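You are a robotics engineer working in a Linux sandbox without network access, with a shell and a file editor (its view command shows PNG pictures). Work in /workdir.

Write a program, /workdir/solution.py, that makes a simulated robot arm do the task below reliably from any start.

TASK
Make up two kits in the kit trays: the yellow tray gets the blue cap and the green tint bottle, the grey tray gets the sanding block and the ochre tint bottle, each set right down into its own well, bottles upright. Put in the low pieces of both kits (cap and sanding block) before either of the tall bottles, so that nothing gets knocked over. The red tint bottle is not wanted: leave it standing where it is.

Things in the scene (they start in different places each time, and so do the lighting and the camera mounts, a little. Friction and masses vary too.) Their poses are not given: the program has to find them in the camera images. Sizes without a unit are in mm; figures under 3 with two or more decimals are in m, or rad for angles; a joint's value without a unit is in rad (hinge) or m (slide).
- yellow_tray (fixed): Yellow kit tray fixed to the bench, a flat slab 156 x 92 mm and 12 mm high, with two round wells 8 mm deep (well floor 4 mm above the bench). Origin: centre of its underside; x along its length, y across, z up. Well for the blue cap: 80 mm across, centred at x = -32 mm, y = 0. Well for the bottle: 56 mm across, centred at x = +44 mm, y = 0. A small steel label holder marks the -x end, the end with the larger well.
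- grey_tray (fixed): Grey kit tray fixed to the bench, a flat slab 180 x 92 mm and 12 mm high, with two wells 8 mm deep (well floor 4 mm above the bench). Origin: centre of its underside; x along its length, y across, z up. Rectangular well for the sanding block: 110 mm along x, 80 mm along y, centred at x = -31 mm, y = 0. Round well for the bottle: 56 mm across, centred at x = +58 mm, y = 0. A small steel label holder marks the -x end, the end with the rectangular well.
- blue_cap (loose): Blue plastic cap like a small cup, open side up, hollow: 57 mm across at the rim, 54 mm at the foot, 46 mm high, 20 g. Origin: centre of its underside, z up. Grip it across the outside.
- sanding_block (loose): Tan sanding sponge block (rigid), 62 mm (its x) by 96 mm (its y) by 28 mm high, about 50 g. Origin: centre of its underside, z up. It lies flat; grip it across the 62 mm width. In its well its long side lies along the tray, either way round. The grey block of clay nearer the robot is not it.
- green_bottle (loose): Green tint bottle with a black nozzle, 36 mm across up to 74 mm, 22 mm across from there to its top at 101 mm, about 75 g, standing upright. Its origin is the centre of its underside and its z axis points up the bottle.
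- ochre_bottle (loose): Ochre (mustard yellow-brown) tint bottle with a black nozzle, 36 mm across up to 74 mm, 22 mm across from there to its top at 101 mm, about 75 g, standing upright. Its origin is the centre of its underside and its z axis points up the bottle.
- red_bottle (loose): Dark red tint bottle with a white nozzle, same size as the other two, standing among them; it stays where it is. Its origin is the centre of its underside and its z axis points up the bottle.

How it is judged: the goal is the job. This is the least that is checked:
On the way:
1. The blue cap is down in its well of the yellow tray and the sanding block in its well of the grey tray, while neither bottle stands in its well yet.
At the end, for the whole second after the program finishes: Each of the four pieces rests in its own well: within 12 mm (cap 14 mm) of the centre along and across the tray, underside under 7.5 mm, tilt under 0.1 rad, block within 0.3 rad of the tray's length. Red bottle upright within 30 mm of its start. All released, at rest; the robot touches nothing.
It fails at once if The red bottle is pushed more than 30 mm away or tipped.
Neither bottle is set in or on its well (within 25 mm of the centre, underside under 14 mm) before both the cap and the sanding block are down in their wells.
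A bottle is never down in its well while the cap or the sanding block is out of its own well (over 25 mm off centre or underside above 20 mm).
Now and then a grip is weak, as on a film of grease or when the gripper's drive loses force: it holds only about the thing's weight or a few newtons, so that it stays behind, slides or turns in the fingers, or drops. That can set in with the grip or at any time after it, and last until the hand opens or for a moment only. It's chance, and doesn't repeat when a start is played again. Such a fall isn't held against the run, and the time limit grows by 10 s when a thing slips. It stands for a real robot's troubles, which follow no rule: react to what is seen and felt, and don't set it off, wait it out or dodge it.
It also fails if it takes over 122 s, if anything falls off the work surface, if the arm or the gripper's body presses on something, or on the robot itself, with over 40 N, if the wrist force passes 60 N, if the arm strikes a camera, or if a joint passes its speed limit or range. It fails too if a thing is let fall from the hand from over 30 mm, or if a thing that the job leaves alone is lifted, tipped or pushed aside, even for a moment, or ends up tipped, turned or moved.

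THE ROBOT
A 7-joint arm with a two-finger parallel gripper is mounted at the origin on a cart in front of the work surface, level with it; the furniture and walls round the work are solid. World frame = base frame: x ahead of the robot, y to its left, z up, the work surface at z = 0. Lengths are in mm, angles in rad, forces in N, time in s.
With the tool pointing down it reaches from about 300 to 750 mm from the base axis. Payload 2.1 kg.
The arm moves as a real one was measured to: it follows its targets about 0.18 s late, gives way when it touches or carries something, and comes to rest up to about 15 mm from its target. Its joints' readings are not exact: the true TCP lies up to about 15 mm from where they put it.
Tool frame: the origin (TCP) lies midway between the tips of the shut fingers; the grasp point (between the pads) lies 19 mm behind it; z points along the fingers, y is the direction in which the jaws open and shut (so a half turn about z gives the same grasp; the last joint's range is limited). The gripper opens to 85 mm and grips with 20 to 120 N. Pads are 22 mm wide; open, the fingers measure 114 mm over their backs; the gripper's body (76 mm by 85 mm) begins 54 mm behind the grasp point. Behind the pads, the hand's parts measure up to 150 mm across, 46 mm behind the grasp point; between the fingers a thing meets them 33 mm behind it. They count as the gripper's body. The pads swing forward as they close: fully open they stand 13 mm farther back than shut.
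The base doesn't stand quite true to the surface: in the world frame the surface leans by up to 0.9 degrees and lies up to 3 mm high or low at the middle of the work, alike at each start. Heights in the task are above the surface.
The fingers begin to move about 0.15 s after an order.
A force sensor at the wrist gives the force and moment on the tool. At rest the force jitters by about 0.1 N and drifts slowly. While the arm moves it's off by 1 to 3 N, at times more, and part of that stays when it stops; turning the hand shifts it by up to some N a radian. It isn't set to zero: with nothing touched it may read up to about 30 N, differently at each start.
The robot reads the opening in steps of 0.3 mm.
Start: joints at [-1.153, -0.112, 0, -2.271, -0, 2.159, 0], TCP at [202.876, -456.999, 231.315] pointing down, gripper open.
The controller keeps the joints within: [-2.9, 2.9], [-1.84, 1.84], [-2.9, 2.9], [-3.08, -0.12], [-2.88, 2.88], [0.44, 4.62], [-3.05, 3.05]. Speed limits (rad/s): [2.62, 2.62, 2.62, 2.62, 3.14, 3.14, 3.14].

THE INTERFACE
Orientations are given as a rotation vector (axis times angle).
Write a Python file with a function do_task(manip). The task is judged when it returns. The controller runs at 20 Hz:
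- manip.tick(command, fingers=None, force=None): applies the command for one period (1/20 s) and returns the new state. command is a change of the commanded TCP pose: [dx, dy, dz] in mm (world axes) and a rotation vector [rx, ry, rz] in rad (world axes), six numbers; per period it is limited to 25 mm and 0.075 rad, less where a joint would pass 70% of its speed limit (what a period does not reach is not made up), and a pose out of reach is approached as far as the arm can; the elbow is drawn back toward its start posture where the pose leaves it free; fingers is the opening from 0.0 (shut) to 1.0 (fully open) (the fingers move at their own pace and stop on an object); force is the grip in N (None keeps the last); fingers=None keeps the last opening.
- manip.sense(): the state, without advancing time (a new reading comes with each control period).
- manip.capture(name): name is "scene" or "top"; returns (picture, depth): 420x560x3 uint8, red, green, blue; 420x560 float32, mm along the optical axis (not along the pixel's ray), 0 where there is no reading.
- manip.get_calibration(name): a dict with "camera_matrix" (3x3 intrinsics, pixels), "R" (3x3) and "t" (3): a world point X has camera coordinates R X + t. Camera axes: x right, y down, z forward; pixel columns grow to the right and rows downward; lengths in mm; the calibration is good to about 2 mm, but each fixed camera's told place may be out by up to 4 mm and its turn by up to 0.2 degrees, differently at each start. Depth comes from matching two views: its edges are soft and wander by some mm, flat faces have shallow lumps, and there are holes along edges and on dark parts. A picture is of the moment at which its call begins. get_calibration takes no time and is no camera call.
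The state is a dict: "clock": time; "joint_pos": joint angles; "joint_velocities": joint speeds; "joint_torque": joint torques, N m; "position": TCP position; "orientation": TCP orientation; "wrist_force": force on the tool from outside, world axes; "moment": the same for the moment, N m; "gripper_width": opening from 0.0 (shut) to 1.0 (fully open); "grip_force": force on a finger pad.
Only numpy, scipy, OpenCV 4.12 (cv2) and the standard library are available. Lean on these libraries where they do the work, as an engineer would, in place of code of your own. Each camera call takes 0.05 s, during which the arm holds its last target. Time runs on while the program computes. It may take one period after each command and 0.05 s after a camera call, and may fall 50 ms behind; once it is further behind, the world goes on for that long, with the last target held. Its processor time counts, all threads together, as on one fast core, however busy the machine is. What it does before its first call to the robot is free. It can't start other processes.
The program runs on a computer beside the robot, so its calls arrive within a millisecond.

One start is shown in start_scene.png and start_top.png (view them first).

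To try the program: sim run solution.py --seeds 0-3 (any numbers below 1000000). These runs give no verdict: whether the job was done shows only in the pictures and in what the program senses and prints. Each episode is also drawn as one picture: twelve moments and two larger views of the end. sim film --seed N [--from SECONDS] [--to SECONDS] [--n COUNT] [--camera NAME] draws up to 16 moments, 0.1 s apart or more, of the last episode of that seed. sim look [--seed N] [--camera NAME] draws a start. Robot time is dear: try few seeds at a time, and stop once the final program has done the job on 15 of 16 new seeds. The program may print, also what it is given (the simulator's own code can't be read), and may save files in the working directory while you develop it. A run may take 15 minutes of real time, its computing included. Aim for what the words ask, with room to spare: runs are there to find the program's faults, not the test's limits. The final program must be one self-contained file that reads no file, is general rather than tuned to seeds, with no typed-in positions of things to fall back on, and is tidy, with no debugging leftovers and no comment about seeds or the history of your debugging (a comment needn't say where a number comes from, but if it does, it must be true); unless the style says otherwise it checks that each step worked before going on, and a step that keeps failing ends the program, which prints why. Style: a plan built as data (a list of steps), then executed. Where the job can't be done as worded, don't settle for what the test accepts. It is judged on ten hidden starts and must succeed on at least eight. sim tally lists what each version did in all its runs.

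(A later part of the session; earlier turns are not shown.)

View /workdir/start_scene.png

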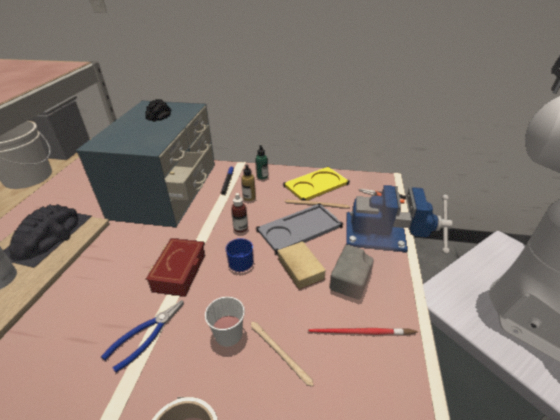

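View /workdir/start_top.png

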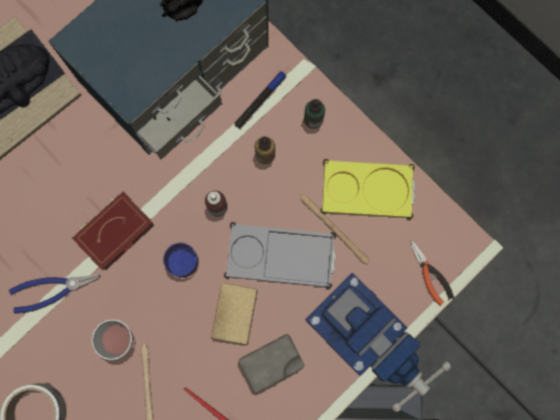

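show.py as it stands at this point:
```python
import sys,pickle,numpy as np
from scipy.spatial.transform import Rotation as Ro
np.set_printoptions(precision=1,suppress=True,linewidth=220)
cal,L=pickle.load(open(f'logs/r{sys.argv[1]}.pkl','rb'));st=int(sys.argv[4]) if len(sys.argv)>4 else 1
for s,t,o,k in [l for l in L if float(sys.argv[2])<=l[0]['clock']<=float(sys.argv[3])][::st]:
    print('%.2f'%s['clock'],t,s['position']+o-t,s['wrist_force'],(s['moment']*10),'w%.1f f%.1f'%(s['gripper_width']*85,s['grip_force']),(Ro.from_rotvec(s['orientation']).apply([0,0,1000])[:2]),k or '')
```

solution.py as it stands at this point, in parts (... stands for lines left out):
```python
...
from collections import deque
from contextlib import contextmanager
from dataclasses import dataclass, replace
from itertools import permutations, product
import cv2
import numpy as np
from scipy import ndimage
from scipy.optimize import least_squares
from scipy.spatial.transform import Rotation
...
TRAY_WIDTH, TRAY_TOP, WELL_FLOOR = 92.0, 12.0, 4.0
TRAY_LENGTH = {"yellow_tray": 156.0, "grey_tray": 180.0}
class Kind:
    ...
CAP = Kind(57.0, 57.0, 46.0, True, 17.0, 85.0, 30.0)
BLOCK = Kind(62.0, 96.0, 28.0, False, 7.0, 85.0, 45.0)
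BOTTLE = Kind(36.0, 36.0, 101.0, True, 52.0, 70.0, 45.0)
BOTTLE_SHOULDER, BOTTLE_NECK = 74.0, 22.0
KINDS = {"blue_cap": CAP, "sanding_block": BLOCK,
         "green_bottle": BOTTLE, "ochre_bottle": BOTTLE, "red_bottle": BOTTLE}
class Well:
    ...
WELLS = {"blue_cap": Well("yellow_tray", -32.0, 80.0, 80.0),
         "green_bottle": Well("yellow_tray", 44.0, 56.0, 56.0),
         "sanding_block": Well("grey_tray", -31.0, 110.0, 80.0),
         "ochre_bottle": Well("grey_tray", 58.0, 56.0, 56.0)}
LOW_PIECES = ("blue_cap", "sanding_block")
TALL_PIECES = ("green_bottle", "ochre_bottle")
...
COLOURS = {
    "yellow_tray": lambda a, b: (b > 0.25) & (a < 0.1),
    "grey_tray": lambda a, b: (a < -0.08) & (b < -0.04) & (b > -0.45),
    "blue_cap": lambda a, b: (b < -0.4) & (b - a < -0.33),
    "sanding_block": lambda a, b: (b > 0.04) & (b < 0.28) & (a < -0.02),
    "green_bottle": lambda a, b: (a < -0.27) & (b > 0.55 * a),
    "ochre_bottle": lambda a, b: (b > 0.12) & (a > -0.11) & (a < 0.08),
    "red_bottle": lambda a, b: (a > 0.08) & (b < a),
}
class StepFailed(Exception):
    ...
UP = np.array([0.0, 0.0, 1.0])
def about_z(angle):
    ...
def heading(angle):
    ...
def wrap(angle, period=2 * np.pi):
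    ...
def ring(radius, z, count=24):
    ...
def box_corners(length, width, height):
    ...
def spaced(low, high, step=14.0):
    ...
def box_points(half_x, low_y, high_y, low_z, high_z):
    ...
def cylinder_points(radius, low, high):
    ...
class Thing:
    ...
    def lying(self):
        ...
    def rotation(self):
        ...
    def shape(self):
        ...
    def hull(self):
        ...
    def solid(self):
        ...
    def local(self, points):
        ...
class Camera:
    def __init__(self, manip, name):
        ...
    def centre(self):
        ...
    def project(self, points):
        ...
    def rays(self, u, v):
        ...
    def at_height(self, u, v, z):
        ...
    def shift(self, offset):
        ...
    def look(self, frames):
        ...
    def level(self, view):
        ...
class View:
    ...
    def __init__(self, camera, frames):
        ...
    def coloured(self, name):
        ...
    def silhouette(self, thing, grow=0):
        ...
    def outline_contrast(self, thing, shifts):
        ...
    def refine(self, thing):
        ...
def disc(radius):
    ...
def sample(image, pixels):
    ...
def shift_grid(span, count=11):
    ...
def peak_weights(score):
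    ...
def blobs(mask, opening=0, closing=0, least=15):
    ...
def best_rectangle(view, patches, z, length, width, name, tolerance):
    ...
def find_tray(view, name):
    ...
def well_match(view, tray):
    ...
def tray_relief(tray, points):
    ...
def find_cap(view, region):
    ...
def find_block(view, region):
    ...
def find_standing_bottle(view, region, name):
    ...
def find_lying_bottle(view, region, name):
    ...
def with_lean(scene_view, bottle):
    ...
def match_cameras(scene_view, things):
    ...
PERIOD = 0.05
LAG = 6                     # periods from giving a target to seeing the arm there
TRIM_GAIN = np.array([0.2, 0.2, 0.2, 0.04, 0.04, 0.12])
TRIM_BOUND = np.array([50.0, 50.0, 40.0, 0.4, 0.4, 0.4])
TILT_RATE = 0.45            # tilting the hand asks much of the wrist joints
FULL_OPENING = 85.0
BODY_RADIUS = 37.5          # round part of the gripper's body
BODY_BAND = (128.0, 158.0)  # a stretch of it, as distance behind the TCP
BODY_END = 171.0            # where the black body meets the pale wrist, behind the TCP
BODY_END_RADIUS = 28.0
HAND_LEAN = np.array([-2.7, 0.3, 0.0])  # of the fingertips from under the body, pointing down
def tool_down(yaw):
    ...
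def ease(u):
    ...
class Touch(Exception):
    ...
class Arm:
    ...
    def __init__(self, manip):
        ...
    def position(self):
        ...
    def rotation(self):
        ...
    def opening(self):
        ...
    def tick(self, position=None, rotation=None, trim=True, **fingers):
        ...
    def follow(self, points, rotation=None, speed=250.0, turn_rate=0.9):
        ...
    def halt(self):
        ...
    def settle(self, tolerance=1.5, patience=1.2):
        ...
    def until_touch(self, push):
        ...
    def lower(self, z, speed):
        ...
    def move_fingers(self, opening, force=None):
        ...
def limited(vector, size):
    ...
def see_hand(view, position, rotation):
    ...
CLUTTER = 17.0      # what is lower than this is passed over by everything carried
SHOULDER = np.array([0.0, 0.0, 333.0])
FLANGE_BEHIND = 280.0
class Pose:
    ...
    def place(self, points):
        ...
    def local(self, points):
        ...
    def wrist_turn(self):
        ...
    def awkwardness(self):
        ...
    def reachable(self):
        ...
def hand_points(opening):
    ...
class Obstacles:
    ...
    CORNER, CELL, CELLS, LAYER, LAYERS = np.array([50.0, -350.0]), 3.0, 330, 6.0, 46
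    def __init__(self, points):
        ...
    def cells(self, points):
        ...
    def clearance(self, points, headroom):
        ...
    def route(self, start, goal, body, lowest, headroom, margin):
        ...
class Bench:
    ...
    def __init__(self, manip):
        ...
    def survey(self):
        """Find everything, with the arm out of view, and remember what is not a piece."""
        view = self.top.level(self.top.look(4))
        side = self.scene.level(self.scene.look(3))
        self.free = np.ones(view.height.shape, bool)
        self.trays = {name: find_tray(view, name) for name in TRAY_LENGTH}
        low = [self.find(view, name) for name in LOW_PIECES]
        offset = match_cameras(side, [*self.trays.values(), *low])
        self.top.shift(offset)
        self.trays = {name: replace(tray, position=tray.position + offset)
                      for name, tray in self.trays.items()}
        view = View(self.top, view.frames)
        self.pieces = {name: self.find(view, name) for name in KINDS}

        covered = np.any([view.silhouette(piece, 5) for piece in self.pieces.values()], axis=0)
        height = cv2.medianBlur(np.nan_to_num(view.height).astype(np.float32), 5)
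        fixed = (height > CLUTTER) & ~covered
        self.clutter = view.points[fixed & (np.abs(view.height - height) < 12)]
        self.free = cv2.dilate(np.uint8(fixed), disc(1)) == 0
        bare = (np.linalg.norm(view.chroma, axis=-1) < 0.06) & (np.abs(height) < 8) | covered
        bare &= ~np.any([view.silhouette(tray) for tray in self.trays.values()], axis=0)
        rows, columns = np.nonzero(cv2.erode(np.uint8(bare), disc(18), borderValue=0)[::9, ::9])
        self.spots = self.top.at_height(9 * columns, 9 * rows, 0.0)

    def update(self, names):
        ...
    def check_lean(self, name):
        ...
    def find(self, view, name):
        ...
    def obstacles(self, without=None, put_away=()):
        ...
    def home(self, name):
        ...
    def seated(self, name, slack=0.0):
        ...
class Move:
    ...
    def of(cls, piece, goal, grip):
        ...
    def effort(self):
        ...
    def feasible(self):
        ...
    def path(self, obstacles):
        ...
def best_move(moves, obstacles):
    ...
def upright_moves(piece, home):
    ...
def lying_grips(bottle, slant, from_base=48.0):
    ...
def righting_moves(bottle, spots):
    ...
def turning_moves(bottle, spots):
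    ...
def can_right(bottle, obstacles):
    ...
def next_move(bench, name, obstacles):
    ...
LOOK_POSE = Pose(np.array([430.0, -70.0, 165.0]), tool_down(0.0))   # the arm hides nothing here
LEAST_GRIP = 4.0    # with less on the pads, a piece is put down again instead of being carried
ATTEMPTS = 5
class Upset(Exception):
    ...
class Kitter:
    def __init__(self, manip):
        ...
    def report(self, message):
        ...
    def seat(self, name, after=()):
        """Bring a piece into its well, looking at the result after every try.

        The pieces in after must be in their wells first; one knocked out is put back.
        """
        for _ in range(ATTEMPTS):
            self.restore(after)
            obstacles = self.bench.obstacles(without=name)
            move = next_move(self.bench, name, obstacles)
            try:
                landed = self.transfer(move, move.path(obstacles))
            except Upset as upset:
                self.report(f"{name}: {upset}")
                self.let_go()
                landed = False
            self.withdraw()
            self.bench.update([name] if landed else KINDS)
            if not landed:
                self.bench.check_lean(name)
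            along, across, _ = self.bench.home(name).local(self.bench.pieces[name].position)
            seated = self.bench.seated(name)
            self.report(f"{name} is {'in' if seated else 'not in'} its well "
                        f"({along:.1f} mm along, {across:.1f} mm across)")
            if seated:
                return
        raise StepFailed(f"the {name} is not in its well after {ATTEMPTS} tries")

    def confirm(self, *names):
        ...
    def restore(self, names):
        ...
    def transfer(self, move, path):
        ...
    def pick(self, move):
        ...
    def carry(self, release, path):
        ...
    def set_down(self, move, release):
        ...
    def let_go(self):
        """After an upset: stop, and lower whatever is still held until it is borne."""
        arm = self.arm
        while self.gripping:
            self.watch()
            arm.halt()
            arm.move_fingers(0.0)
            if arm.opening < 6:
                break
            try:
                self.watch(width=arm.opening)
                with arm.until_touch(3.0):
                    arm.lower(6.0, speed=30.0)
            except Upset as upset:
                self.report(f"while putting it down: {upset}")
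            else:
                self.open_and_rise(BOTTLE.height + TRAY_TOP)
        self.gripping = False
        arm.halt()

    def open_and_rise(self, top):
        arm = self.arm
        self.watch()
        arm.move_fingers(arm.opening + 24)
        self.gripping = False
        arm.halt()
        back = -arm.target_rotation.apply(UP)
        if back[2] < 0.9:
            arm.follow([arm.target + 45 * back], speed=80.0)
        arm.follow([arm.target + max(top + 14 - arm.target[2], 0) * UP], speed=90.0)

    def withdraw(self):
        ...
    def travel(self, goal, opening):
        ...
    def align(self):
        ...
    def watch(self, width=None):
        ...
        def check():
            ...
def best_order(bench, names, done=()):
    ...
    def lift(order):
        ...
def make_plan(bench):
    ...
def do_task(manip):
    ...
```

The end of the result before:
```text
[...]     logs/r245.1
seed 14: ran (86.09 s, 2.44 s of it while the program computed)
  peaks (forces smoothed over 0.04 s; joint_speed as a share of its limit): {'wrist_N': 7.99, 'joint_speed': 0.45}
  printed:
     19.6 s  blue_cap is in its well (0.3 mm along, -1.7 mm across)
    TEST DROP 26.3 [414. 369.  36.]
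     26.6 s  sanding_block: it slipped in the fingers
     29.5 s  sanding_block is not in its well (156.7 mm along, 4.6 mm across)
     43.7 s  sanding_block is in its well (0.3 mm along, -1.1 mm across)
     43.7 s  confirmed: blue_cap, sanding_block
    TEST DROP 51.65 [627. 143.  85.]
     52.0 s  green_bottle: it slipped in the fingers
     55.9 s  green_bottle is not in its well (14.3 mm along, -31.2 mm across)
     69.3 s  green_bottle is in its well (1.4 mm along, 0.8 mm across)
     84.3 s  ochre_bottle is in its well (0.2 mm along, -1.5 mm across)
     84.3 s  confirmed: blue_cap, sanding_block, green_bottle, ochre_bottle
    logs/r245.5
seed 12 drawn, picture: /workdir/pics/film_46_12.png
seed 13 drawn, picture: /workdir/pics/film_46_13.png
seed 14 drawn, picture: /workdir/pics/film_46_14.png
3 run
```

```bash
cd /workdir; sim film --seed 13 --from 51 --to 92 --n 16; python3 - <<'E'
import pickle,numpy as np
np.set_printoptions(precision=1,suppress=True)
for r in pickle.load(open('logs/r245.1_m.pkl','rb')):
    if r[0]!='fingers': print(r)
E
python3 show.py 245.1 69 88 6 | cut -c1-140
```

View /workdir/pics/film_46_13.png

```text
picture: /workdir/pics/part_3_13.png
('move', 'blue_cap', array([327.2, 306.4,   0. ]), np.float64(0.0), array([550.7,  34.9,   4. ]))
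('seen', array([552.3,  36.5,   4. ]), np.float64(0.0))
('move', 'sanding_block', array([422.8, 380.5,   0. ]), np.float64(2.9338093049559864), array([418., 187.,   4.]))
('move', 'sanding_block', array([424.5, 336.7,   0. ]), np.float64(0.2646454623588252), array([418., 187.,   4.]))
('seen', array([418.5, 184. ,   4. ]), np.float64(1.5194108355889187))
('move', 'green_bottle', array([601.9, 245.1,   0. ]), np.float64(0.0), array([559.9, 110.4,   4. ]))
('move', 'green_bottle', array([574.9, 174.7,  18. ]), np.float64(1.4748269423619131), array([425.3, 308.3,  18. ]))
('move', 'green_bottle', array([426.2, 305.9,  24.1]), np.float64(1.4879109597792446), array([350.7, 333. ,   0. ]))
('seen', array([355.5, 321.8,   0. ]), np.float64(0.0))
('move', 'green_bottle', array([355.5, 321.8,   0. ]), np.float64(0.0), array([559.9, 110.4,   4. ]))
('seen', array([558.5, 114.5,   4. ]), np.float64(0.0))
('move', 'ochre_bottle', array([672.9, 161.1,   0. ]), np.float64(0.0), array([423.4, 275.9,   4. ]))
('seen', array([426.4, 275.3,   4. ]), np.float64(0.0))
69.31 [430. -70. 165.] [-2.5 14.6 -0.3] [-1.7 20.4  5.9] [ 0.   2.2 -6. ] w85.1 f0.0 [-1.4 16.9] {'fingers': 0.8235294117647058}
69.61 [433.9 -43.1 161.1] [-5.8 -9.1  4.1] [-2.1 19.4  5.4] [-0.9  2.3 -6. ] w70.1 f0.0 [-1.7  4.2] 
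69.91 [437.8  25.9 150.9] [-12.2 -35.9   8.6] [-1.6 20.   6.3] [-0.3  1.7 -6. ] w70.1 f0.0 [-45.6 -62.2] 
70.21 [422.7 116.9 137.6] [ -1. -49.  11.] [-1.7 20.3  6.1] [ 0.4 -0.1 -5.5] w70.1 f0.0 [-134.7 -186.3] 
70.51 [404.1 212.1 123.6] [ -2.6 -53.6  10.9] [-0.4 20.2  6. ] [ 1.4 -0.9 -4.8] w70.1 f0.0 [-192.9 -352.2] 
70.81 [412.4 294.4 111.6] [-20.6 -48.6  11.8] [-2.6 21.2  5.5] [ 2.8 -0.6 -3.7] w70.1 f0.0 [-174.2 -517.1] 
71.11 [427.5 342.7 104.5] [-19.6 -31.8   5.8] [-2.2 22.   5.7] [ 3.5 -0.8 -2. ] w70.1 f0.0 [-121.7 -629.7] 
71.41 [429.8 349.5  93.3] [-6.2 -9.6  5.9] [-2.  21.4  5.4] [ 3.5 -0.7 -1. ] w70.1 f0.0 [ -88.9 -681.2] 
71.71 [429.8 349.5  57.5] [-1.2 -6.8 24.1] [-1.8 21.4  5.6] [ 3.1 -0.6 -0.7] w70.1 f0.0 [ -74.2 -700.8] 
72.01 [429.8 349.5  56.1] [ 0.4 -6.   2.7] [-2.1 20.8  5.1] [ 3.9 -0.3 -0.8] w70.1 f0.0 [ -53.9 -715.4] 
72.31 [429.8 349.5  56.1] [ 3.7 -2.7  5.4] [-1.6 20.7  5.9] [ 3.5 -0.3 -0.6] w70.1 f0.0 [ -38.7 -717.8] 
72.61 [429.8 349.5  56.1] [ 1.8 -1.8  3.3] [-1.4 20.6  5.9] [ 3.5 -0.3 -0.7] w70.1 f0.0 [ -47.3 -714.5] 
73.01 [429.8 349.5  56.1] [-0.3  2.8  1.1] [-1.6 20.9  5.7] [ 3.6 -0.2 -0.7] w70.1 f0.0 [ -52.7 -712.5] 
73.31 [429.8 349.5  56.1] [1.3 1.8 0.7] [-1.7 20.9  5.7] [ 3.4 -0.4 -0.8] w70.1 f0.0 [ -56.1 -709.6] 
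73.61 [429.8 349.5  56.1] [1.7 2.5 0.4] [-1.6 20.9  5.8] [ 3.5 -0.4 -0.7] w70.1 f0.0 [ -55.5 -707.7] 
73.91 [429.8 349.5  56.1] [ 1.7  1.7 -1. ] [-1.6 20.7  5.8] [ 3.5 -0.4 -0.7] w70.1 f0.0 [ -55.5 -707.4] 
74.21 [429.8 349.5  48.6] [0.7 0.6 4.8] [-1.6 20.7  6.2] [ 3.4 -0.4 -0.7] w70.1 f0.0 [ -55.6 -708.6] 
74.51 [429.8 349.5  30.6] [-0.9 -0.3 16. ] [-1.8 20.5  6.2] [ 3.2 -0.3 -0.7] w70.1 f0.0 [ -56.4 -705. ] 
74.81 [429.8 349.5  19.9] [-1.4 -2.3  8. ] [-1.6 20.6  6. ] [ 3.6 -0.5 -0.7] w70.1 f0.0 [ -58.7 -704.6] 
75.11 [429.8 349.5  19.9] [-2.5 -3.5  0.7] [-1.9 20.6  5.4] [ 3.6 -0.4 -0.7] w70.1 f0.0 [ -60.2 -707.3] 
75.41 [429.8 349.5  19.9] [-1.3 -1.   2. ] [-1.7 20.7  6.3] [ 3.4 -0.5 -0.7] w70.1 f0.0 [ -59.2 -703.6] 
75.71 [429.8 349.5  19.9] [-0.2 -0.5 -0.3] [-1.8 20.9  5.9] [ 3.4 -0.5 -0.8] w70.1 f0.0 [ -59.9 -704. ] 
76.01 [429.8 349.5  19.9] [ 0.1  0.2 -0.5] [-1.7 20.8  5.6] [ 3.5 -0.5 -0.8] w49.6 f0.0 [ -58.7 -704.2] {'fingers': 0.0, 'force': 45.0}
76.31 [429.8 349.5  22. ] [ 0.3  0.4 -2.1] [-1.5 21.1  5.5] [ 3.8 -0.6 -0.5] w34.4 f48.1 [ -58.4 -704.1] 
76.61 [429.8 349.5  44.9] [  2.2   1.2 -23. ] [-1.6 21.   4.2] [ 5.2 -0.5 -0.7] w34.4 f48.0 [ -54.2 -703.4] 
76.91 [429.8 349.5  72.3] [  4.2   3.9 -24.9] [-1.6 21.3  4.1] [ 5.  -0.5 -0.7] w34.4 f48.0 [ -50.5 -701.4] 
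77.21 [429.6 349.4  79.9] [ 4.7  5.9 -5. ] [-1.6 20.4  5.6] [ 4.5 -0.4 -0.8] w34.4 f48.0 [ -51.2 -697.8] 
77.51 [427.  349.   79.9] [ 4.2  3.3 -3.8] [-1.4 20.8  4.9] [ 4.9 -0.5 -0.7] w34.4 f48.1 [ -57.5 -697.6] 
77.81 [421.7 348.2  79.9] [ 6.1  4.4 -1.2] [-1.4 21.2  4.9] [ 4.6 -0.6 -0.5] w34.4 f48.0 [ -52.1 -657.8] 
78.11 [414.4 347.   79.9] [10.1  1.   0.9] [-1.5 21.   5.1] [ 3.6 -0.9 -0.2] w34.4 f48.0 [ -56.6 -573.7] 
78.41 [405.5 345.6  79.9] [ 7.9  0.7 -1. ] [-1.  21.1  4.7] [ 2.5 -1.   0.3] w34.4 f48.0 [ -75.  -452.9] 
78.71 [395.7 344.   79.9] [7.1 0.7 0.1] [-1.8 21.   5. ] [ 0.9 -1.5  0.5] w34.4 f48.0 [-106.5 -301.7] 
79.01 [385.5 342.4  79.9] [ 7.  -0.4 -0.5] [-1.5 20.5  5.6] [-0.7 -2.5  0.9] w34.4 f48.0 [-156.4 -131. ] 
79.31 [375.5 340.8  79.9] [ 5.8  0.6 -0.4] [-1.8 20.3  4.9] [-2.  -3.3  1.4] w34.4 f48.0 [-218.3   40.8] 
79.61 [366.2 339.3  79.9] [ 6.8 -0.4  0. ] [-1.5 20.   4.9] [-3.2 -4.3  1.9] w34.4 f48.0 [-281.4  198.7] 
79.91 [358.3 338.   79.9] [ 6.9 -0.2 -1.4] [-1.5 20.2  5.3] [-4.3 -5.2  2. ] w34.4 f48.0 [-330.   327.1] 
80.21 [352.2 337.1  79.9] [ 3.2 -1.1  3.8] [-1.5 19.9  4.5] [-4.8 -5.8  2.2] w34.4 f48.0 [-383.2  420.9] 
80.51 [348.7 336.5  79.9] [ 0.1 -2.5  1.9] [-1.4 20.3  5.2] [-5.3 -6.6  2.3] w34.4 f48.0 [-422.8  480.4] 
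80.81 [347.9 336.4  79.9] [-4.1 -3.3 -2.1] [-1.5 20.2  4.6] [-5.5 -6.9  2.4] w34.4 f48.0 [-445.   507.3] 
81.11 [347.9 336.4  74.2] [-2.1 -0.9  6. ] [-1.3 20.3  5.3] [-5.2 -6.8  2.3] w34.4 f48.0 [-448.   518.4] 
81.41 [347.9 336.4  63.7] [-1.5 -0.4  8.7] [-1.4 20.8  4.8] [-5.4 -7.   2.3] w34.4 f48.0 [-455.9  525.2] 
81.71 [347.9 336.4  58.2] [-1.4 -0.2  4.9] [-1.8 20.3  4.5] [-5.6 -7.1  2.3] w34.4 f48.0 [-465.6  530.8] 
82.11 [347.9 336.4  58.2] [0.7 0.6 0.6] [-1.3 20.5  4.6] [-5.5 -7.1  2.2] w34.4 f48.0 [-463.6  536. ] 
82.41 [347.9 336.4  58.2] [2.4 0.5 1.6] [-1.2 20.7  5.1] [-5.4 -7.1  2.3] w34.4 f48.0 [-462.1  538.8] 
82.71 [347.9 336.4  58.2] [2.6 0.9 0.5] [-1.3 20.4  5.1] [-5.6 -7.1  2.3] w34.4 f48.0 [-461.   540.4] 
83.01 [347.9 336.4  58.2] [2.4 1.5 0.1] [-1.4 20.4  4.7] [-5.6 -7.   2.3] w34.4 f48.0 [-460.3  542.6] 
83.31 [347.9 336.4  57.5] [ 0.5  0.6 -0.5] [-1.8 20.6  4.9] [-5.6 -7.1  2.3] w34.4 f48.0 [-461.   542.7] 
83.61 [347.9 336.4  52.1] [0.3 0.  4. ] [-1.4 20.2  5. ] [-5.7 -7.   2.2] w34.4 f48.0 [-459.2  542.9] 
83.91 [347.9 336.4  46.7] [-0.5 -0.4  6.1] [-1.5 20.5  5.1] [-5.5 -7.   2.2] w34.4 f48.0 [-456.9  541. ] 
84.21 [347.9 336.4  41.3] [-1.8 -1.2  3.4] [-1.4 20.4  4.8] [-5.7 -7.1  2.3] w34.4 f48.1 [-457.2  539.1] 
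84.51 [347.9 336.4  35.9] [-2.3 -1.4  4.6] [-1.1 20.5  4.9] [-5.6 -7.   2.3] w34.4 f48.1 [-456.7  538. ] 
84.81 [345.5 335.   37. ] [0.3 0.3 0.2] [-1.7 20.1  6.1] [-4.2 -5.1  2.7] w34.4 f48.2 [-455.5  538.1] {'fingers': 0.6866386554621848, 'force
85.11 [345.5 335.   37. ] [0.5 1.2 0.6] [-1.6 20.7  5.8] [-4.3 -5.9  2.3] w58.3 f0.0 [-455.3  539.4] {'fingers': 0.6866386554621848, 'force'
85.41 [351.4 330.   46.1] [-4.8  6.4 -7.9] [-1.5 20.6  5.8] [-4.3 -5.8  2.3] w58.3 f0.0 [-454.3  541.5] 
85.71 [365.  313.8  67.3] [ -6.4  16.8 -20.1] [-1.4 20.4  5. ] [-4.6 -5.8  2.1] w58.3 f0.0 [-440.8  558.1] 
86.01 [366.5 312.   83.3] [  1.    6.6 -16.1] [-1.7 19.7  5.2] [-4.8 -5.9  2.3] w58.3 f0.0 [-441.2  562.5] 
86.31 [366.5 312.  113.9] [  0.6   5.  -22.6] [-1.5 19.9  5.3] [-4.5 -6.   2.5] w58.3 f0.0 [-451.4  558.1] 
86.61 [366.5 312.  136.6] [  2.6   3.1 -21.2] [-1.  20.7  5.2] [-4.6 -6.1  2.4] w58.3 f0.0 [-449.3  554.4] 
86.91 [366.5 312.  165. ] [  1.3   1.4 -20.1] [-1.3 21.   5.9] [-4.2 -5.7  2.4] w58.3 f0.0 [-453.   552.7] 
87.21 [368.1 302.4 165. ] [ 1.4  8.6 -2.4] [-1.6 20.8  6. ] [-4.2 -5.6  2.2] w77.7 f0.0 [-444.7  552.8] 
87.51 [373.6 269.4 165. ] [-2.8 23.8 -2.1] [-2.1 20.7  5.3] [-4.6 -5.3  1.8] w85.1 f0.0 [-423.2  559.5] 
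87.81 [381.9 219.3 165. ] [-2.7 36.2 -1. ] [-1.8 20.2  5.8] [-5.1 -3.9  0.6] w85.1 f0.0 [-338.7  568.3]
```

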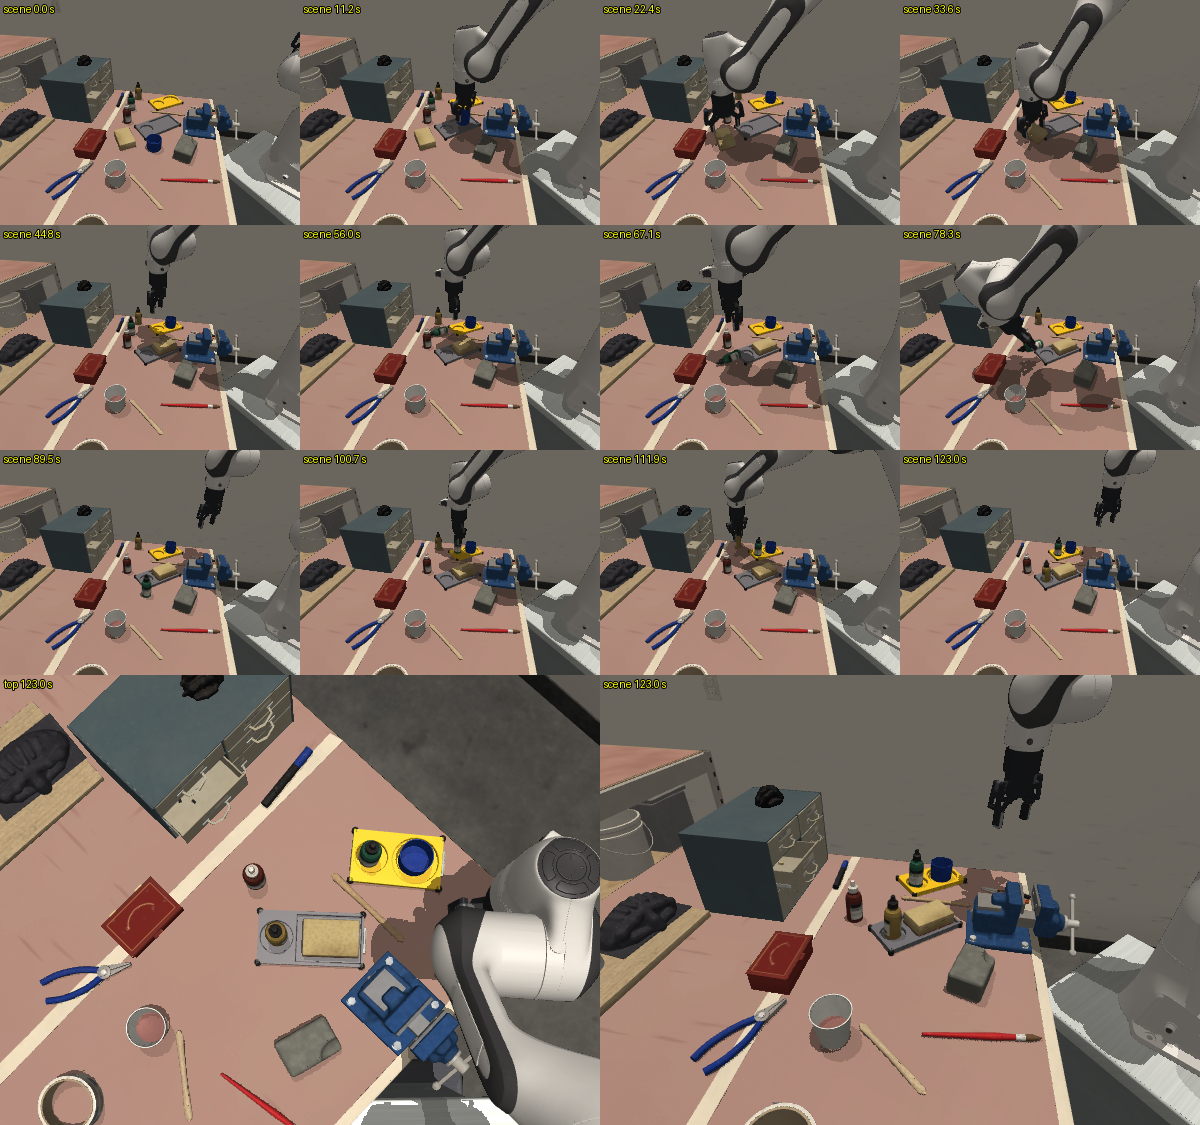

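```bash
cd /workdir; python3 - <<'E'
exec(open('ed.py').read())
rep("disc(18), borderValue=0","disc(23), borderValue=0")
between("        while self.gripping:","    def open_and_rise",'''        for _ in range(ATTEMPTS):
            self.watch()
            arm.halt()
            if self.gripping:
                arm.move_fingers(0.0)
                self.gripping = arm.opening > 6
            if not self.gripping:
                return
            try:
                self.watch(width=arm.opening)
                with arm.until_touch(3.0):
                    arm.lower(6.0, speed=30.0)
                return self.open_and_rise(BOTTLE.height + TRAY_TOP)
            except Upset as upset:
                self.report(f"while putting it down: {upset}")
        raise StepFailed("what the hand holds cannot be put down")

''')
save()
E
cat solution.py; awk 'length>100' solution.py | wc -l; python3 -m pyflakes solution.py
```

```text
"""Make up two kits: cap and sanding block first, then the two tint bottles.

The top camera finds the things. The scene camera watches the hand, because the joint
readings are less exact than the wells' clearance. Both cameras are brought into one
bench frame (surface at z = 0), in which everything is planned. Units: mm, rad, N, s.
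"""
from collections import deque
from contextlib import contextmanager
from dataclasses import dataclass, replace
from itertools import permutations, product

import cv2
import numpy as np
from scipy import ndimage
from scipy.optimize import least_squares
from scipy.spatial.transform import Rotation

cv2.setNumThreads(1)

# ---------------------------------------------------------------- the job

TRAY_WIDTH, TRAY_TOP, WELL_FLOOR = 92.0, 12.0, 4.0
TRAY_LENGTH = {"yellow_tray": 156.0, "grey_tray": 180.0}


@dataclass(frozen=True)
class Kind:
    """Shape of a piece, and how it is gripped."""
    width: float        # across the jaws
    length: float       # along the pads
    height: float
    round: bool
    grip_height: float  # TCP above the underside
    opening: float      # jaws on the way in
    force: float


CAP = Kind(57.0, 57.0, 46.0, True, 17.0, 85.0, 30.0)
BLOCK = Kind(62.0, 96.0, 28.0, False, 7.0, 85.0, 45.0)
BOTTLE = Kind(36.0, 36.0, 101.0, True, 52.0, 70.0, 45.0)
BOTTLE_SHOULDER, BOTTLE_NECK = 74.0, 22.0

KINDS = {"blue_cap": CAP, "sanding_block": BLOCK,
         "green_bottle": BOTTLE, "ochre_bottle": BOTTLE, "red_bottle": BOTTLE}


@dataclass(frozen=True)
class Well:
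    tray: str
    along: float        # centre along the tray
    length: float
    width: float


WELLS = {"blue_cap": Well("yellow_tray", -32.0, 80.0, 80.0),
         "green_bottle": Well("yellow_tray", 44.0, 56.0, 56.0),
         "sanding_block": Well("grey_tray", -31.0, 110.0, 80.0),
         "ochre_bottle": Well("grey_tray", 58.0, 56.0, 56.0)}

LOW_PIECES = ("blue_cap", "sanding_block")
TALL_PIECES = ("green_bottle", "ochre_bottle")

# Tests on chromaticity relative to the bench: a is redness, b is yellowness.
COLOURS = {
    "yellow_tray": lambda a, b: (b > 0.25) & (a < 0.1),
    "grey_tray": lambda a, b: (a < -0.08) & (b < -0.04) & (b > -0.45),
    "blue_cap": lambda a, b: (b < -0.4) & (b - a < -0.33),
    "sanding_block": lambda a, b: (b > 0.04) & (b < 0.28) & (a < -0.02),
    "green_bottle": lambda a, b: (a < -0.27) & (b > 0.55 * a),
    "ochre_bottle": lambda a, b: (b > 0.12) & (a > -0.11) & (a < 0.08),
    "red_bottle": lambda a, b: (a > 0.08) & (b < a),
}


class StepFailed(Exception):
    """A step cannot be completed; the message says why."""


# ---------------------------------------------------------------- geometry

UP = np.array([0.0, 0.0, 1.0])


def about_z(angle):
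    return Rotation.from_rotvec(angle * UP)


def heading(angle):
    return np.array([np.cos(angle), np.sin(angle), 0.0])


def wrap(angle, period=2 * np.pi):
    return (angle + period / 2) % period - period / 2


def ring(radius, z, count=24):
    t = np.linspace(0, 2 * np.pi, count, endpoint=False)
    return np.c_[radius * np.cos(t), radius * np.sin(t), np.full(count, z)]


def box_corners(length, width, height):
    return np.array([[x * length / 2, y * width / 2, z]
                     for x in (-1, 1) for y in (-1, 1) for z in (0.0, height)])


def spaced(low, high, step=14.0):
    return np.linspace(low, high, int(np.ceil((high - low) / step)) + 1)


def box_points(half_x, low_y, high_y, low_z, high_z):
    grid = np.meshgrid(spaced(-half_x, half_x), spaced(low_y, high_y), spaced(low_z, high_z))
    return np.stack(grid, axis=-1).reshape(-1, 3)


def cylinder_points(radius, low, high):
    return np.vstack([ring(r, z, 16) for z in spaced(low, high, 25) for r in (radius / 2, radius)])


@dataclass(frozen=True)
class Thing:
    """A located thing. Its origin is the centre of its underside; x is its long side."""
    name: str
    position: np.ndarray
    yaw: float = 0.0
    tilt: float = 0.0       # its top leans this far toward yaw

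    @property
    def lying(self):
        return self.tilt > 1.0

    @property
    def rotation(self):
        return about_z(self.yaw) * Rotation.from_rotvec([0, self.tilt, 0])

    def shape(self):
        """Points, in the thing's own frame, whose convex hull is the thing."""
        if self.name in TRAY_LENGTH:
            return box_corners(TRAY_LENGTH[self.name], TRAY_WIDTH, TRAY_TOP)
        kind = KINDS[self.name]
        radius = kind.width / 2
        if kind is BLOCK:
            return box_corners(kind.length, kind.width, kind.height)
        if kind is CAP:
            return np.vstack([ring(radius - 1.5, 0), ring(radius, kind.height)])
        return np.vstack([ring(radius - 1, 0), ring(radius - 1, BOTTLE_SHOULDER - 11),
                          ring(BOTTLE_NECK / 2, BOTTLE_SHOULDER + 10), ring(3, kind.height)])

    def hull(self):
        return self.rotation.apply(self.shape()) + self.position

    def solid(self):
        """Points filling the piece."""
        kind = KINDS[self.name]
        if kind is BLOCK:
            points = box_points(kind.length / 2, -kind.width / 2, kind.width / 2, 0, kind.height)
        else:
            points = cylinder_points(kind.width / 2, 0, kind.height)
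        return self.rotation.apply(points) + self.position

    def local(self, points):
        return self.rotation.inv().apply(points - self.position)


# ---------------------------------------------------------------- cameras

class Camera:
    def __init__(self, manip, name):
        self.manip, self.name = manip, name
        calibration = manip.get_calibration(name)
        self.K, self.R, self.t = (np.array(calibration[key], float)
                                  for key in ("camera_matrix", "R", "t"))
        self.bench_chroma = np.zeros(2, np.float32)

    @property
    def centre(self):
        return -self.R.T @ self.t

    def project(self, points):
        q = (points @ self.R.T + self.t) @ self.K.T
        return (q[..., :2] / q[..., 2:]).astype(np.float32)

    def rays(self, u, v):
        """Bench-frame step per mm of depth through the given pixels."""
        x, y = (u - self.K[0, 2]) / self.K[0, 0], (v - self.K[1, 2]) / self.K[1, 1]
        return np.stack([x, y, np.ones_like(x)], -1) @ self.R

    def at_height(self, u, v, z):
        rays = self.rays(np.asarray(u, float), np.asarray(v, float))
        return self.centre + rays * ((z - self.centre[2]) / rays[..., 2:])

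    def shift(self, offset):
        """Move everything this camera sees by offset."""
        self.t = self.t - self.R @ offset

    def look(self, frames):
        return View(self, [self.manip.capture(self.name) for _ in range(frames)])

    def level(self, view):
        """Put the bench surface at z = 0 and take its colour as the reference."""
        points, chroma = view.points[::3, ::3], view.chroma[::3, ::3]
        reach = np.hypot(points[..., 0], points[..., 1])
        low = (np.abs(points[..., 2]) < 20) & (reach > 300) & (reach < 800)
        if low.sum() < 500:
            raise StepFailed(f"the {self.name} camera does not see the bench")
        colour = np.median(chroma[low], axis=0)
        points = points[low & (np.linalg.norm(chroma - colour, axis=-1) < 0.05)]
        middle = points.mean(axis=0)
        terms = np.c_[points[:, :2] - middle[:2], np.ones(len(points))]
        slope_x, slope_y, middle[2] = least_squares(
            lambda plane: terms @ plane - points[:, 2], np.zeros(3), lambda _: terms,
            loss="soft_l1", f_scale=2.0, x_scale="jac").x
        lean = Rotation.from_rotvec([slope_y, -slope_x, 0]).as_matrix()
        self.t = self.t + self.R @ (middle - lean @ (middle * [1, 1, 0]))
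        self.R = self.R @ lean
        self.bench_chroma = self.bench_chroma + colour
        return View(self, view.frames)


class View:
    """Averaged frames of one camera: brightness, shadow-free chromaticity and 3-D points."""

    def __init__(self, camera, frames):
        self.camera, self.frames = camera, frames
        colour = np.mean([picture for picture, _ in frames], axis=0, dtype=np.float32)
        red, green, blue = cv2.split(np.log(colour + 4))
        self.brightness = colour.mean(axis=2)
        self.chroma = cv2.merge([red - green, (red + green) / 2 - blue]) - camera.bench_chroma
        depths = np.array([cv2.medianBlur(depth, 3) for _, depth in frames])
        with np.errstate(invalid="ignore"):
            depth = depths.sum(axis=0) / (depths > 0).sum(axis=0)
        v, u = np.indices(depth.shape, dtype=float)
        self.points = camera.centre + camera.rays(u, v) * depth[..., None]
        self.height = self.points[..., 2]

    def coloured(self, name):
        return COLOURS[name](self.chroma[..., 0], self.chroma[..., 1])

    def silhouette(self, thing, grow=0):
        mask = np.zeros(self.height.shape, np.uint8)
        outline = cv2.convexHull(self.camera.project(thing.hull())).round().astype(np.int32)
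        cv2.fillConvexPoly(mask, outline, 1)
        return cv2.dilate(mask, disc(grow)) > 0

    def outline_contrast(self, thing, shifts):
        """Colour contrast along the thing's outline, for each trial shift of the thing."""
        hull = thing.hull()
        corners = hull[cv2.convexHull(self.camera.project(hull), returnPoints=False)[:, 0]]
        corners = np.vstack([corners, corners[:1]])
        steps = np.linalg.norm(np.diff(self.camera.project(corners), axis=0), axis=1)
        run = np.r_[0, np.cumsum(steps)]
        marks = np.linspace(0, run[-1], 80, endpoint=False)
        outline = np.stack([np.interp(marks, run, axis) for axis in corners.T], axis=1)
        pixels = self.camera.project(outline)
        normal = (np.roll(pixels, 1, 0) - np.roll(pixels, -1, 0))[:, ::-1] * np.float32([1, -1])
        normal *= 1.2 / np.linalg.norm(normal, axis=1, keepdims=True)
        pixels = self.camera.project(outline + shifts[:, None])
        step = sample(self.chroma, pixels + normal) - sample(self.chroma, pixels - normal)
        return np.sqrt(np.linalg.norm(step, axis=-1)).mean(axis=1)

    def refine(self, thing):
        """Slide (and turn) the thing's outline onto the colour edges in the picture."""
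        turns = thing.lying or thing.name in TRAY_LENGTH or not KINDS[thing.name].round
        for span, turn in ((6.0, 0.09), (3.0, 0.03)):
            shifts = shift_grid(span)
            yaws = thing.yaw + (np.linspace(-turn, turn, 7) if turns else np.zeros(1))
            score = np.array([self.outline_contrast(replace(thing, yaw=yaw), shifts) for yaw in yaws])
            weight = peak_weights(score)
            thing = replace(thing, position=thing.position + weight.sum(axis=0) @ shifts,
                            yaw=weight.sum(axis=1) @ yaws)
        return thing


def disc(radius):
    return cv2.getStructuringElement(cv2.MORPH_ELLIPSE, (2 * radius + 1, 2 * radius + 1))


def sample(image, pixels):
    return cv2.remap(image, pixels, None, cv2.INTER_LINEAR, borderMode=cv2.BORDER_REPLICATE)


def shift_grid(span, count=11):
    x, y = np.meshgrid(*[np.linspace(-span, span, count)] * 2)
    return np.c_[x.ravel(), y.ravel(), np.zeros(x.size)]


def peak_weights(score):
    weight = np.exp((score / score.max() - 1) * 60)
    return weight / weight.sum()


def blobs(mask, opening=0, closing=0, least=15):
    """The connected patches of a mask, as (rows, columns)."""
    mask = cv2.morphologyEx(mask.astype(np.uint8), cv2.MORPH_CLOSE, disc(closing))
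    labels, _ = ndimage.label(cv2.morphologyEx(mask, cv2.MORPH_OPEN, disc(opening)))
    return [blob for blob in ndimage.value_indices(labels, ignore_value=0).values()
            if len(blob[0]) >= least]


# ---------------------------------------------------------------- finding things

def best_rectangle(view, patches, z, length, width, name, tolerance):
    """Centre and direction of the patch most like a length x width rectangle at height z."""
    found = []
    for rows, columns in patches:
        outline = view.camera.at_height(columns, rows, z)[:, :2].astype(np.float32)
        centre, size, degrees = cv2.minAreaRect(outline)
        yaw = np.radians(degrees) + (np.pi / 2 if size[0] < size[1] else 0)
        misfit = max(abs(max(size) - length), abs(min(size) - width))
        found.append((misfit, centre, yaw))
    misfit, centre, yaw = min(found, default=(np.inf, None, None))
    if misfit > tolerance:
        raise StepFailed(f"cannot find the {name}")
    return np.array([*centre, 0.0]), yaw


def find_tray(view, name):
    mask = view.coloured(name) & (view.height > -10) & (view.height < 22)
    centre, yaw = best_rectangle(view, blobs(mask, opening=10, closing=2), TRAY_TOP,
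                                 TRAY_LENGTH[name], TRAY_WIDTH, name, 20)
    tray = view.refine(Thing(name, centre, yaw))
    return max((tray, replace(tray, yaw=tray.yaw + np.pi)), key=lambda t: well_match(view, t))


def well_match(view, tray):
    """How well the tray's measured relief agrees with its wells, this way round."""
    inside = view.silhouette(tray) & np.isfinite(view.height)
    x, y, z = tray.local(view.points[inside]).T
    keep = (np.abs(x) < TRAY_LENGTH[tray.name] / 2 - 5) & (np.abs(y) < TRAY_WIDTH / 2 - 5)
    terms = np.c_[tray_relief(tray, view.points[inside]), x, y, np.ones(len(z))][keep]
    return np.linalg.lstsq(terms, z[keep], rcond=None)[0][0]


def tray_relief(tray, points):
    """Height of the tray's surface under each point; zero beside the tray."""
    x, y, _ = tray.local(points).T
    relief = TRAY_TOP * ((np.abs(x) < TRAY_LENGTH[tray.name] / 2) & (np.abs(y) < TRAY_WIDTH / 2))
    for name, well in WELLS.items():
        if well.tray == tray.name:
            offset = [(x - well.along) / (well.length / 2), y / (well.width / 2)]
            order = 2 if KINDS[name].round else np.inf
            relief[np.linalg.norm(offset, order, axis=0) < 1] = WELL_FLOOR
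    return relief


def find_cap(view, region):
    patches = blobs(view.coloured("blue_cap") & region, opening=4, closing=2)
    centre, _ = best_rectangle(view, patches, CAP.height / 2, CAP.width, CAP.width, "blue_cap", 18)
    middle = np.linalg.norm(view.points[..., :2] - centre[:2], axis=-1) < CAP.width / 4
    if middle.any() and np.median(view.height[middle]) > 0.7 * CAP.height:
        raise StepFailed("the blue_cap has tipped over, and this program cannot right it")
    return Thing("blue_cap", centre)


def find_block(view, region):
    mask = view.coloured("sanding_block") & region & (view.height > 16)
    patches = blobs(mask, opening=4, closing=2)
    centre, yaw = best_rectangle(view, patches, BLOCK.height, BLOCK.length, BLOCK.width,
                                 "sanding_block", 16)
    return Thing("sanding_block", centre, yaw)


def find_standing_bottle(view, region, name):
    """The bottle-sized tall patch with most of the bottle's colour, or None."""
    best, most = None, 8
    for blob in blobs((view.height > 52) & region, closing=3, least=60):
        points = view.points[blob]
        points = points[points[:, 2] > 52]
< truncated lines 368-757 >
...self, name, slack=0.0):
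        """Whether the piece is upright and so far inside its well that it must be on the floor."""
        piece, home, well = self.pieces[name], self.home(name), WELLS[name]
        if piece.tilt > 0:
            return False
        outline = home.local(piece.hull())[:, :2]
        if KINDS[name].round:
            return np.linalg.norm(outline, axis=1).max() < well.width / 2 - 3.5 + slack
        return bool(np.all(np.abs(outline) < np.array([well.length, well.width]) / 2 - 0.5 + slack))


# ---------------------------------------------------------------- choosing a grip

@dataclass(frozen=True)
class Move:
    """Taking a piece with the hand at grip, and letting go with the hand at release."""
    piece: Thing
    goal: Thing
    grip: Pose
    release: Pose

    @classmethod
    def of(cls, piece, goal, grip):
        turn = goal.rotation * piece.rotation.inv()
        release = Pose(goal.position + turn.apply(grip.position - piece.position), turn * grip.rotation)
        return cls(piece, goal, grip, release)

    def effort(self):
        turn = (self.release.rotation * self.grip.rotation.inv()).magnitude()
        return (5 * turn + self.grip.awkwardness() + self.release.awkwardness()
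                + np.linalg.norm(self.goal.position - self.piece.position) / 30)

    def feasible(self):
        return (self.grip.reachable() and self.release.reachable()
                and abs(self.grip.wrist_turn() - self.release.wrist_turn()) < 2.6)

    def path(self, obstacles):
        """The way to carry the piece: low, so that little comes of it if it is dropped."""
        body = np.vstack([hand_points(KINDS[self.piece.name].width),
                          self.grip.local(self.piece.solid())])
        return obstacles.route(self.grip, self.release, body, lowest=34, headroom=16, margin=17)


def best_move(moves, obstacles):
    """The move with most room round the hand for the least effort, or None if none has room."""
    best, best_score = None, -np.inf
    for move in sorted(filter(Move.feasible, moves), key=Move.effort):
        if 40 - move.effort() < best_score:
            break
        hand = hand_points(KINDS[move.piece.name].opening)
        room = min(obstacles.clearance(move.grip.place(hand), 3),
                   obstacles.clearance(move.release.place(hand), 3),
                   obstacles.clearance(move.goal.solid(), 0))
        score = min(room, 40) - move.effort()
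        if room >= 4 and score > best_score:
            best, best_score = move, score
    return best


def upright_moves(piece, home):
    """Ways of taking a standing piece from above and putting it in its well."""
    kind = KINDS[piece.name]
    point = piece.position + piece.rotation.apply(kind.grip_height * UP)
    if not kind.round:
        yaws, turns = piece.yaw + np.array([0, np.pi]), home.yaw - piece.yaw + np.array([0, np.pi])
    elif piece.tilt > 0:        # the jaws close along the lean, and so straighten it
        yaws, turns = piece.yaw + np.radians([-105, -90, -75, 75, 90, 105]), np.radians(range(-90, 91, 30))
    else:
        yaws, turns = np.radians(range(0, 360, 15)), np.radians(range(-90, 91, 30))
    piece = Thing(piece.name, point - kind.grip_height * UP, piece.yaw)
    return [Move.of(piece, replace(home, yaw=piece.yaw + turn), Pose(point, tool_down(yaw)))
            for yaw in yaws for turn in turns]


def lying_grips(bottle, slant, from_base=48.0):
    """The two grips across a lying bottle, the hand leaning toward its nozzle by slant."""
    for flip in (0, np.pi):
        rotation = about_z(bottle.yaw) * Rotation.from_rotvec([0, slant, 0]) * tool_down(flip)
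        point = bottle.position + from_base * heading(bottle.yaw)
        yield Pose(point + rotation.apply(6 * UP), rotation)


def righting_moves(bottle, spots):
    """Ways of standing a lying bottle on a bare spot: the hand leans one way, then the other."""
    return [Move.of(bottle, Thing(bottle.name, spot, bottle.yaw + turn), grip)
            for slant in np.radians([45, 33]) for grip in lying_grips(bottle, slant)
            if grip.reachable() for spot in spots for turn in np.radians(range(-90, 91, 45))]


def turning_moves(bottle, spots):
    """Ways of laying a lying bottle on a bare spot, facing another way."""
    rest = BOTTLE.width / 2 * UP
    return [Move.of(bottle, replace(bottle, position=spot + rest - 40 * heading(yaw), yaw=yaw), grip)
            for grip in lying_grips(bottle, 0.0, 28.0) for spot in spots
            for yaw in bottle.yaw + np.radians(range(-135, 136, 45))]


def can_right(bottle, obstacles):
    hand = hand_points(BOTTLE.opening)
    return any(grip.reachable() and obstacles.clearance(grip.place(hand), 3) > 15
               for grip in lying_grips(bottle, np.radians(45)))


def next_move(bench, name, obstacles):
    """Into its well if the piece stands; otherwise stand it up, or turn it so that it can be."""
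    piece = bench.pieces[name]
    if not piece.lying:
        move = best_move(upright_moves(piece, bench.home(name)), obstacles)
    else:
        spots = [spot for spot in bench.spots
                 if obstacles.clearance(spot, 0) > 60 and 400 < np.hypot(*spot[:2]) < 700]
        spots = sorted(spots, key=lambda spot: np.linalg.norm(spot - piece.position))[:60:4]
        move = best_move(righting_moves(piece, spots), obstacles) or best_move(
            [turn for turn in turning_moves(piece, spots[:8]) if can_right(turn.goal, obstacles)],
            obstacles)
    if move is None:
        raise StepFailed(f"there is no room to grip the {name}")
    return move


# ---------------------------------------------------------------- doing it

LOOK_POSE = Pose(np.array([430.0, -70.0, 165.0]), tool_down(0.0))   # the arm hides nothing here
LEAST_GRIP = 4.0    # with less on the pads, a piece is put down again instead of being carried
ATTEMPTS = 5


class Upset(Exception):
    """A try at moving a piece went wrong, and can be made again."""


class Kitter:
    def __init__(self, manip):
        self.bench = Bench(manip)
        self.arm = Arm(manip)
        self.gripping = False

    def report(self, message):
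        print(f"{self.arm.state['clock']:5.1f} s  {message}")

    # The actions of a plan.

    def seat(self, name, after=()):
        """Bring a piece into its well, looking at the result after every try.

        The pieces in after must be in their wells first; one knocked out is put back.
        """
        for _ in range(ATTEMPTS):
            self.restore(after)
            obstacles = self.bench.obstacles(without=name)
            move = next_move(self.bench, name, obstacles)
            try:
                landed = self.transfer(move, move.path(obstacles))
            except Upset as upset:
                self.report(f"{name}: {upset}")
                self.let_go()
                landed = False
            self.withdraw()
            self.bench.update([name] if landed else KINDS)
            if not landed:
                self.bench.check_lean(name)
            along, across, _ = self.bench.home(name).local(self.bench.pieces[name].position)
            seated = self.bench.seated(name)
            self.report(f"{name} is {'in' if seated else 'not in'} its well "
                        f"({along:.1f} mm along, {across:.1f} mm across)")
            if seated:
                return
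        raise StepFailed(f"the {name} is not in its well after {ATTEMPTS} tries")

    def confirm(self, *names):
        """Look whether the pieces are still in their wells, and put back any that is not."""
        self.bench.update(names)
        self.restore(names)
        self.report(f"confirmed: {', '.join(names)}")

    # Their parts.

    def restore(self, names):
        for name in names:
            if not self.bench.seated(name, slack=2.5):
                self.seat(name)

    def transfer(self, move, path):
        """Make the move. True if the piece was felt to land as low as expected."""
        release = self.pick(move)
        self.carry(release, path)
        return self.set_down(move, release)

    def pick(self, move):
        """Grip the piece. Returns where the hand is to be when the piece is at its goal."""
        arm, kind = self.arm, KINDS[move.piece.name]
        top = move.piece.solid()[:, 2].max()
        self.travel(Pose(np.r_[move.grip.position[:2], top + 14], move.grip.rotation), kind.opening)
        self.align()
        with arm.until_touch(5.0):
            arm.lower(move.grip.position[2], speed=60.0)
            arm.settle(patience=0.7)
        if arm.touched:
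            if arm.position[2] > move.grip.position[2] + 8:
                raise Upset("the fingers met something on the way down")
            arm.follow([arm.target + 6 * UP])       # the pads swing down as they close
            arm.settle(patience=0.5)
        self.gripping = True
        arm.move_fingers(0.0, kind.force)
        if abs(arm.opening - kind.width) > 7:
            raise Upset(f"the jaws closed to {arm.opening:.0f} mm")
        # The jaws centre the piece; along the pads it keeps the offset that the hand had.
        missed = move.grip.local(arm.position) * [1, 0, 1]
        return Pose(move.release.place(missed), move.release.rotation)

    def carry(self, release, path):
        """Take the piece to just above its goal, minding the grip all the way."""
        arm = self.arm
        self.watch(width=arm.opening)
        arm.follow(path[:1], speed=70.0)
        if arm.state["grip_force"] < LEAST_GRIP:
            raise Upset(f"the grip is too weak ({arm.state['grip_force']:.0f} N)")
        path = path + np.linspace(0, 1, len(path))[:, None] * (release.position - path[-1]) * [1, 1, 0]
        arm.follow(path, release.rotation, speed=110.0, turn_rate=0.75)
        if path[-1, 2] > release.position[2] + 40:
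            arm.follow([release.position + 34 * UP], speed=70.0)
        arm.settle(tolerance=5.0, patience=0.6)

    def set_down(self, move, release):
        """Line up just above the rim, lower until the piece is borne, and let go."""
        arm = self.arm
        with arm.until_touch(3.5):
            arm.lower(release.position[2] + 14, speed=35.0)
            self.align()
        if arm.touched:     # it has slid down in the fingers: line up from higher
            arm.follow([np.r_[release.position[:2], arm.target[2] + 14]], speed=50.0)
            self.align()
        with arm.until_touch(3.5):
            arm.lower(release.position[2] - 10, speed=18.0)
        landed = arm.touched and arm.position[2] < release.position[2] + 4
        self.open_and_rise(move.goal.solid()[:, 2].max())
        return landed

    def let_go(self):
        """After an upset: stop, and lower whatever is still held until it is borne."""
        arm = self.arm
        for _ in range(ATTEMPTS):
            self.watch()
            arm.halt()
            if self.gripping:
                arm.move_fingers(0.0)
                self.gripping = arm.opening > 6
            if not self.gripping:
                return
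            try:
                self.watch(width=arm.opening)
                with arm.until_touch(3.0):
                    arm.lower(6.0, speed=30.0)
                return self.open_and_rise(BOTTLE.height + TRAY_TOP)
            except Upset as upset:
                self.report(f"while putting it down: {upset}")
        raise StepFailed("what the hand holds cannot be put down")

    def open_and_rise(self, top):
        arm = self.arm
        self.watch()
        arm.move_fingers(arm.opening + 24)
        self.gripping = False
        arm.halt()
        back = -arm.target_rotation.apply(UP)
        if back[2] < 0.9:
            arm.follow([arm.target + 45 * back], speed=80.0)
        arm.follow([arm.target + max(top + 14 - arm.target[2], 0) * UP], speed=90.0)

    def withdraw(self):
        """Take the arm out of the cameras' way."""
        self.travel(LOOK_POSE, FULL_OPENING)
        self.arm.settle(tolerance=20.0)

    def travel(self, goal, opening):
        """Move the empty hand over everything to the goal."""
        arm = self.arm
        self.watch()
        start = Pose(arm.target, arm.target_rotation)
        path = self.bench.obstacles().route(start, goal, hand_points(FULL_OPENING),
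                                            lowest=60, headroom=25, margin=35)
        if path[0, 2] > start.position[2]:
            arm.follow(path[:1])
        else:
            path[:, 2] = np.linspace(start.position[2], path[0, 2], len(path))
        arm.tick(fingers=opening / FULL_OPENING)
        arm.follow(path, goal.rotation, speed=300.0)
        if path[-1, 2] > goal.position[2]:
            arm.follow([goal.position], speed=120.0)

    def align(self):
        """Look at the hand, and correct for what the joints do not tell."""
        arm = self.arm
        arm.settle(tolerance=3.0)
        for _ in range(2):
            seen = see_hand(self.bench.scene.look(2), arm.position, arm.rotation)
            arm.tick()
            if seen is not None and np.linalg.norm(arm.offset + seen) < 24:
                arm.offset = arm.offset + seen
                break
        else:
            self.report("the hand is not seen clearly; keeping the last correction")
        arm.settle()

    def watch(self, width=None):
        """From now on, give up the move on a collision or, given the width held, on a slip."""
        arm, rest = self.arm, self.arm.state["wrist_force"]

        def check():
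            if width is not None and arm.opening < width - 4:
                raise Upset("it slipped in the fingers")
            if np.linalg.norm(arm.state["wrist_force"] - rest) > 35:
                raise Upset("the hand ran into something")
        arm.watch = check


# ---------------------------------------------------------------- the plan

def best_order(bench, names, done=()):
    """The order in which the pieces can be carried lowest."""
    def lift(order):
        total = 0.0
        for k, name in enumerate(order):
            obstacles = bench.obstacles(without=name, put_away=done + order[:k])
            move = next_move(bench, name, obstacles)
            total += move.path(obstacles)[0, 2] - move.grip.position[2]
        return total
    return min(permutations(names), key=lift)


def make_plan(bench):
    """The steps, each an action and its arguments: both low pieces before either bottle."""
    return [*[(Kitter.seat, name) for name in best_order(bench, LOW_PIECES)],
            (Kitter.confirm, *LOW_PIECES),
            *[(Kitter.seat, name, LOW_PIECES) for name in best_order(bench, TALL_PIECES, LOW_PIECES)],
            (Kitter.confirm, *LOW_PIECES, *TALL_PIECES)]


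def do_task(manip):
    kitter = Kitter(manip)
    try:
        kitter.bench.survey()
        for action, *arguments in make_plan(kitter.bench):
            action(kitter, *arguments)
    except (StepFailed, Upset) as failure:
        kitter.report(f"stopped: {failure}")
8
```

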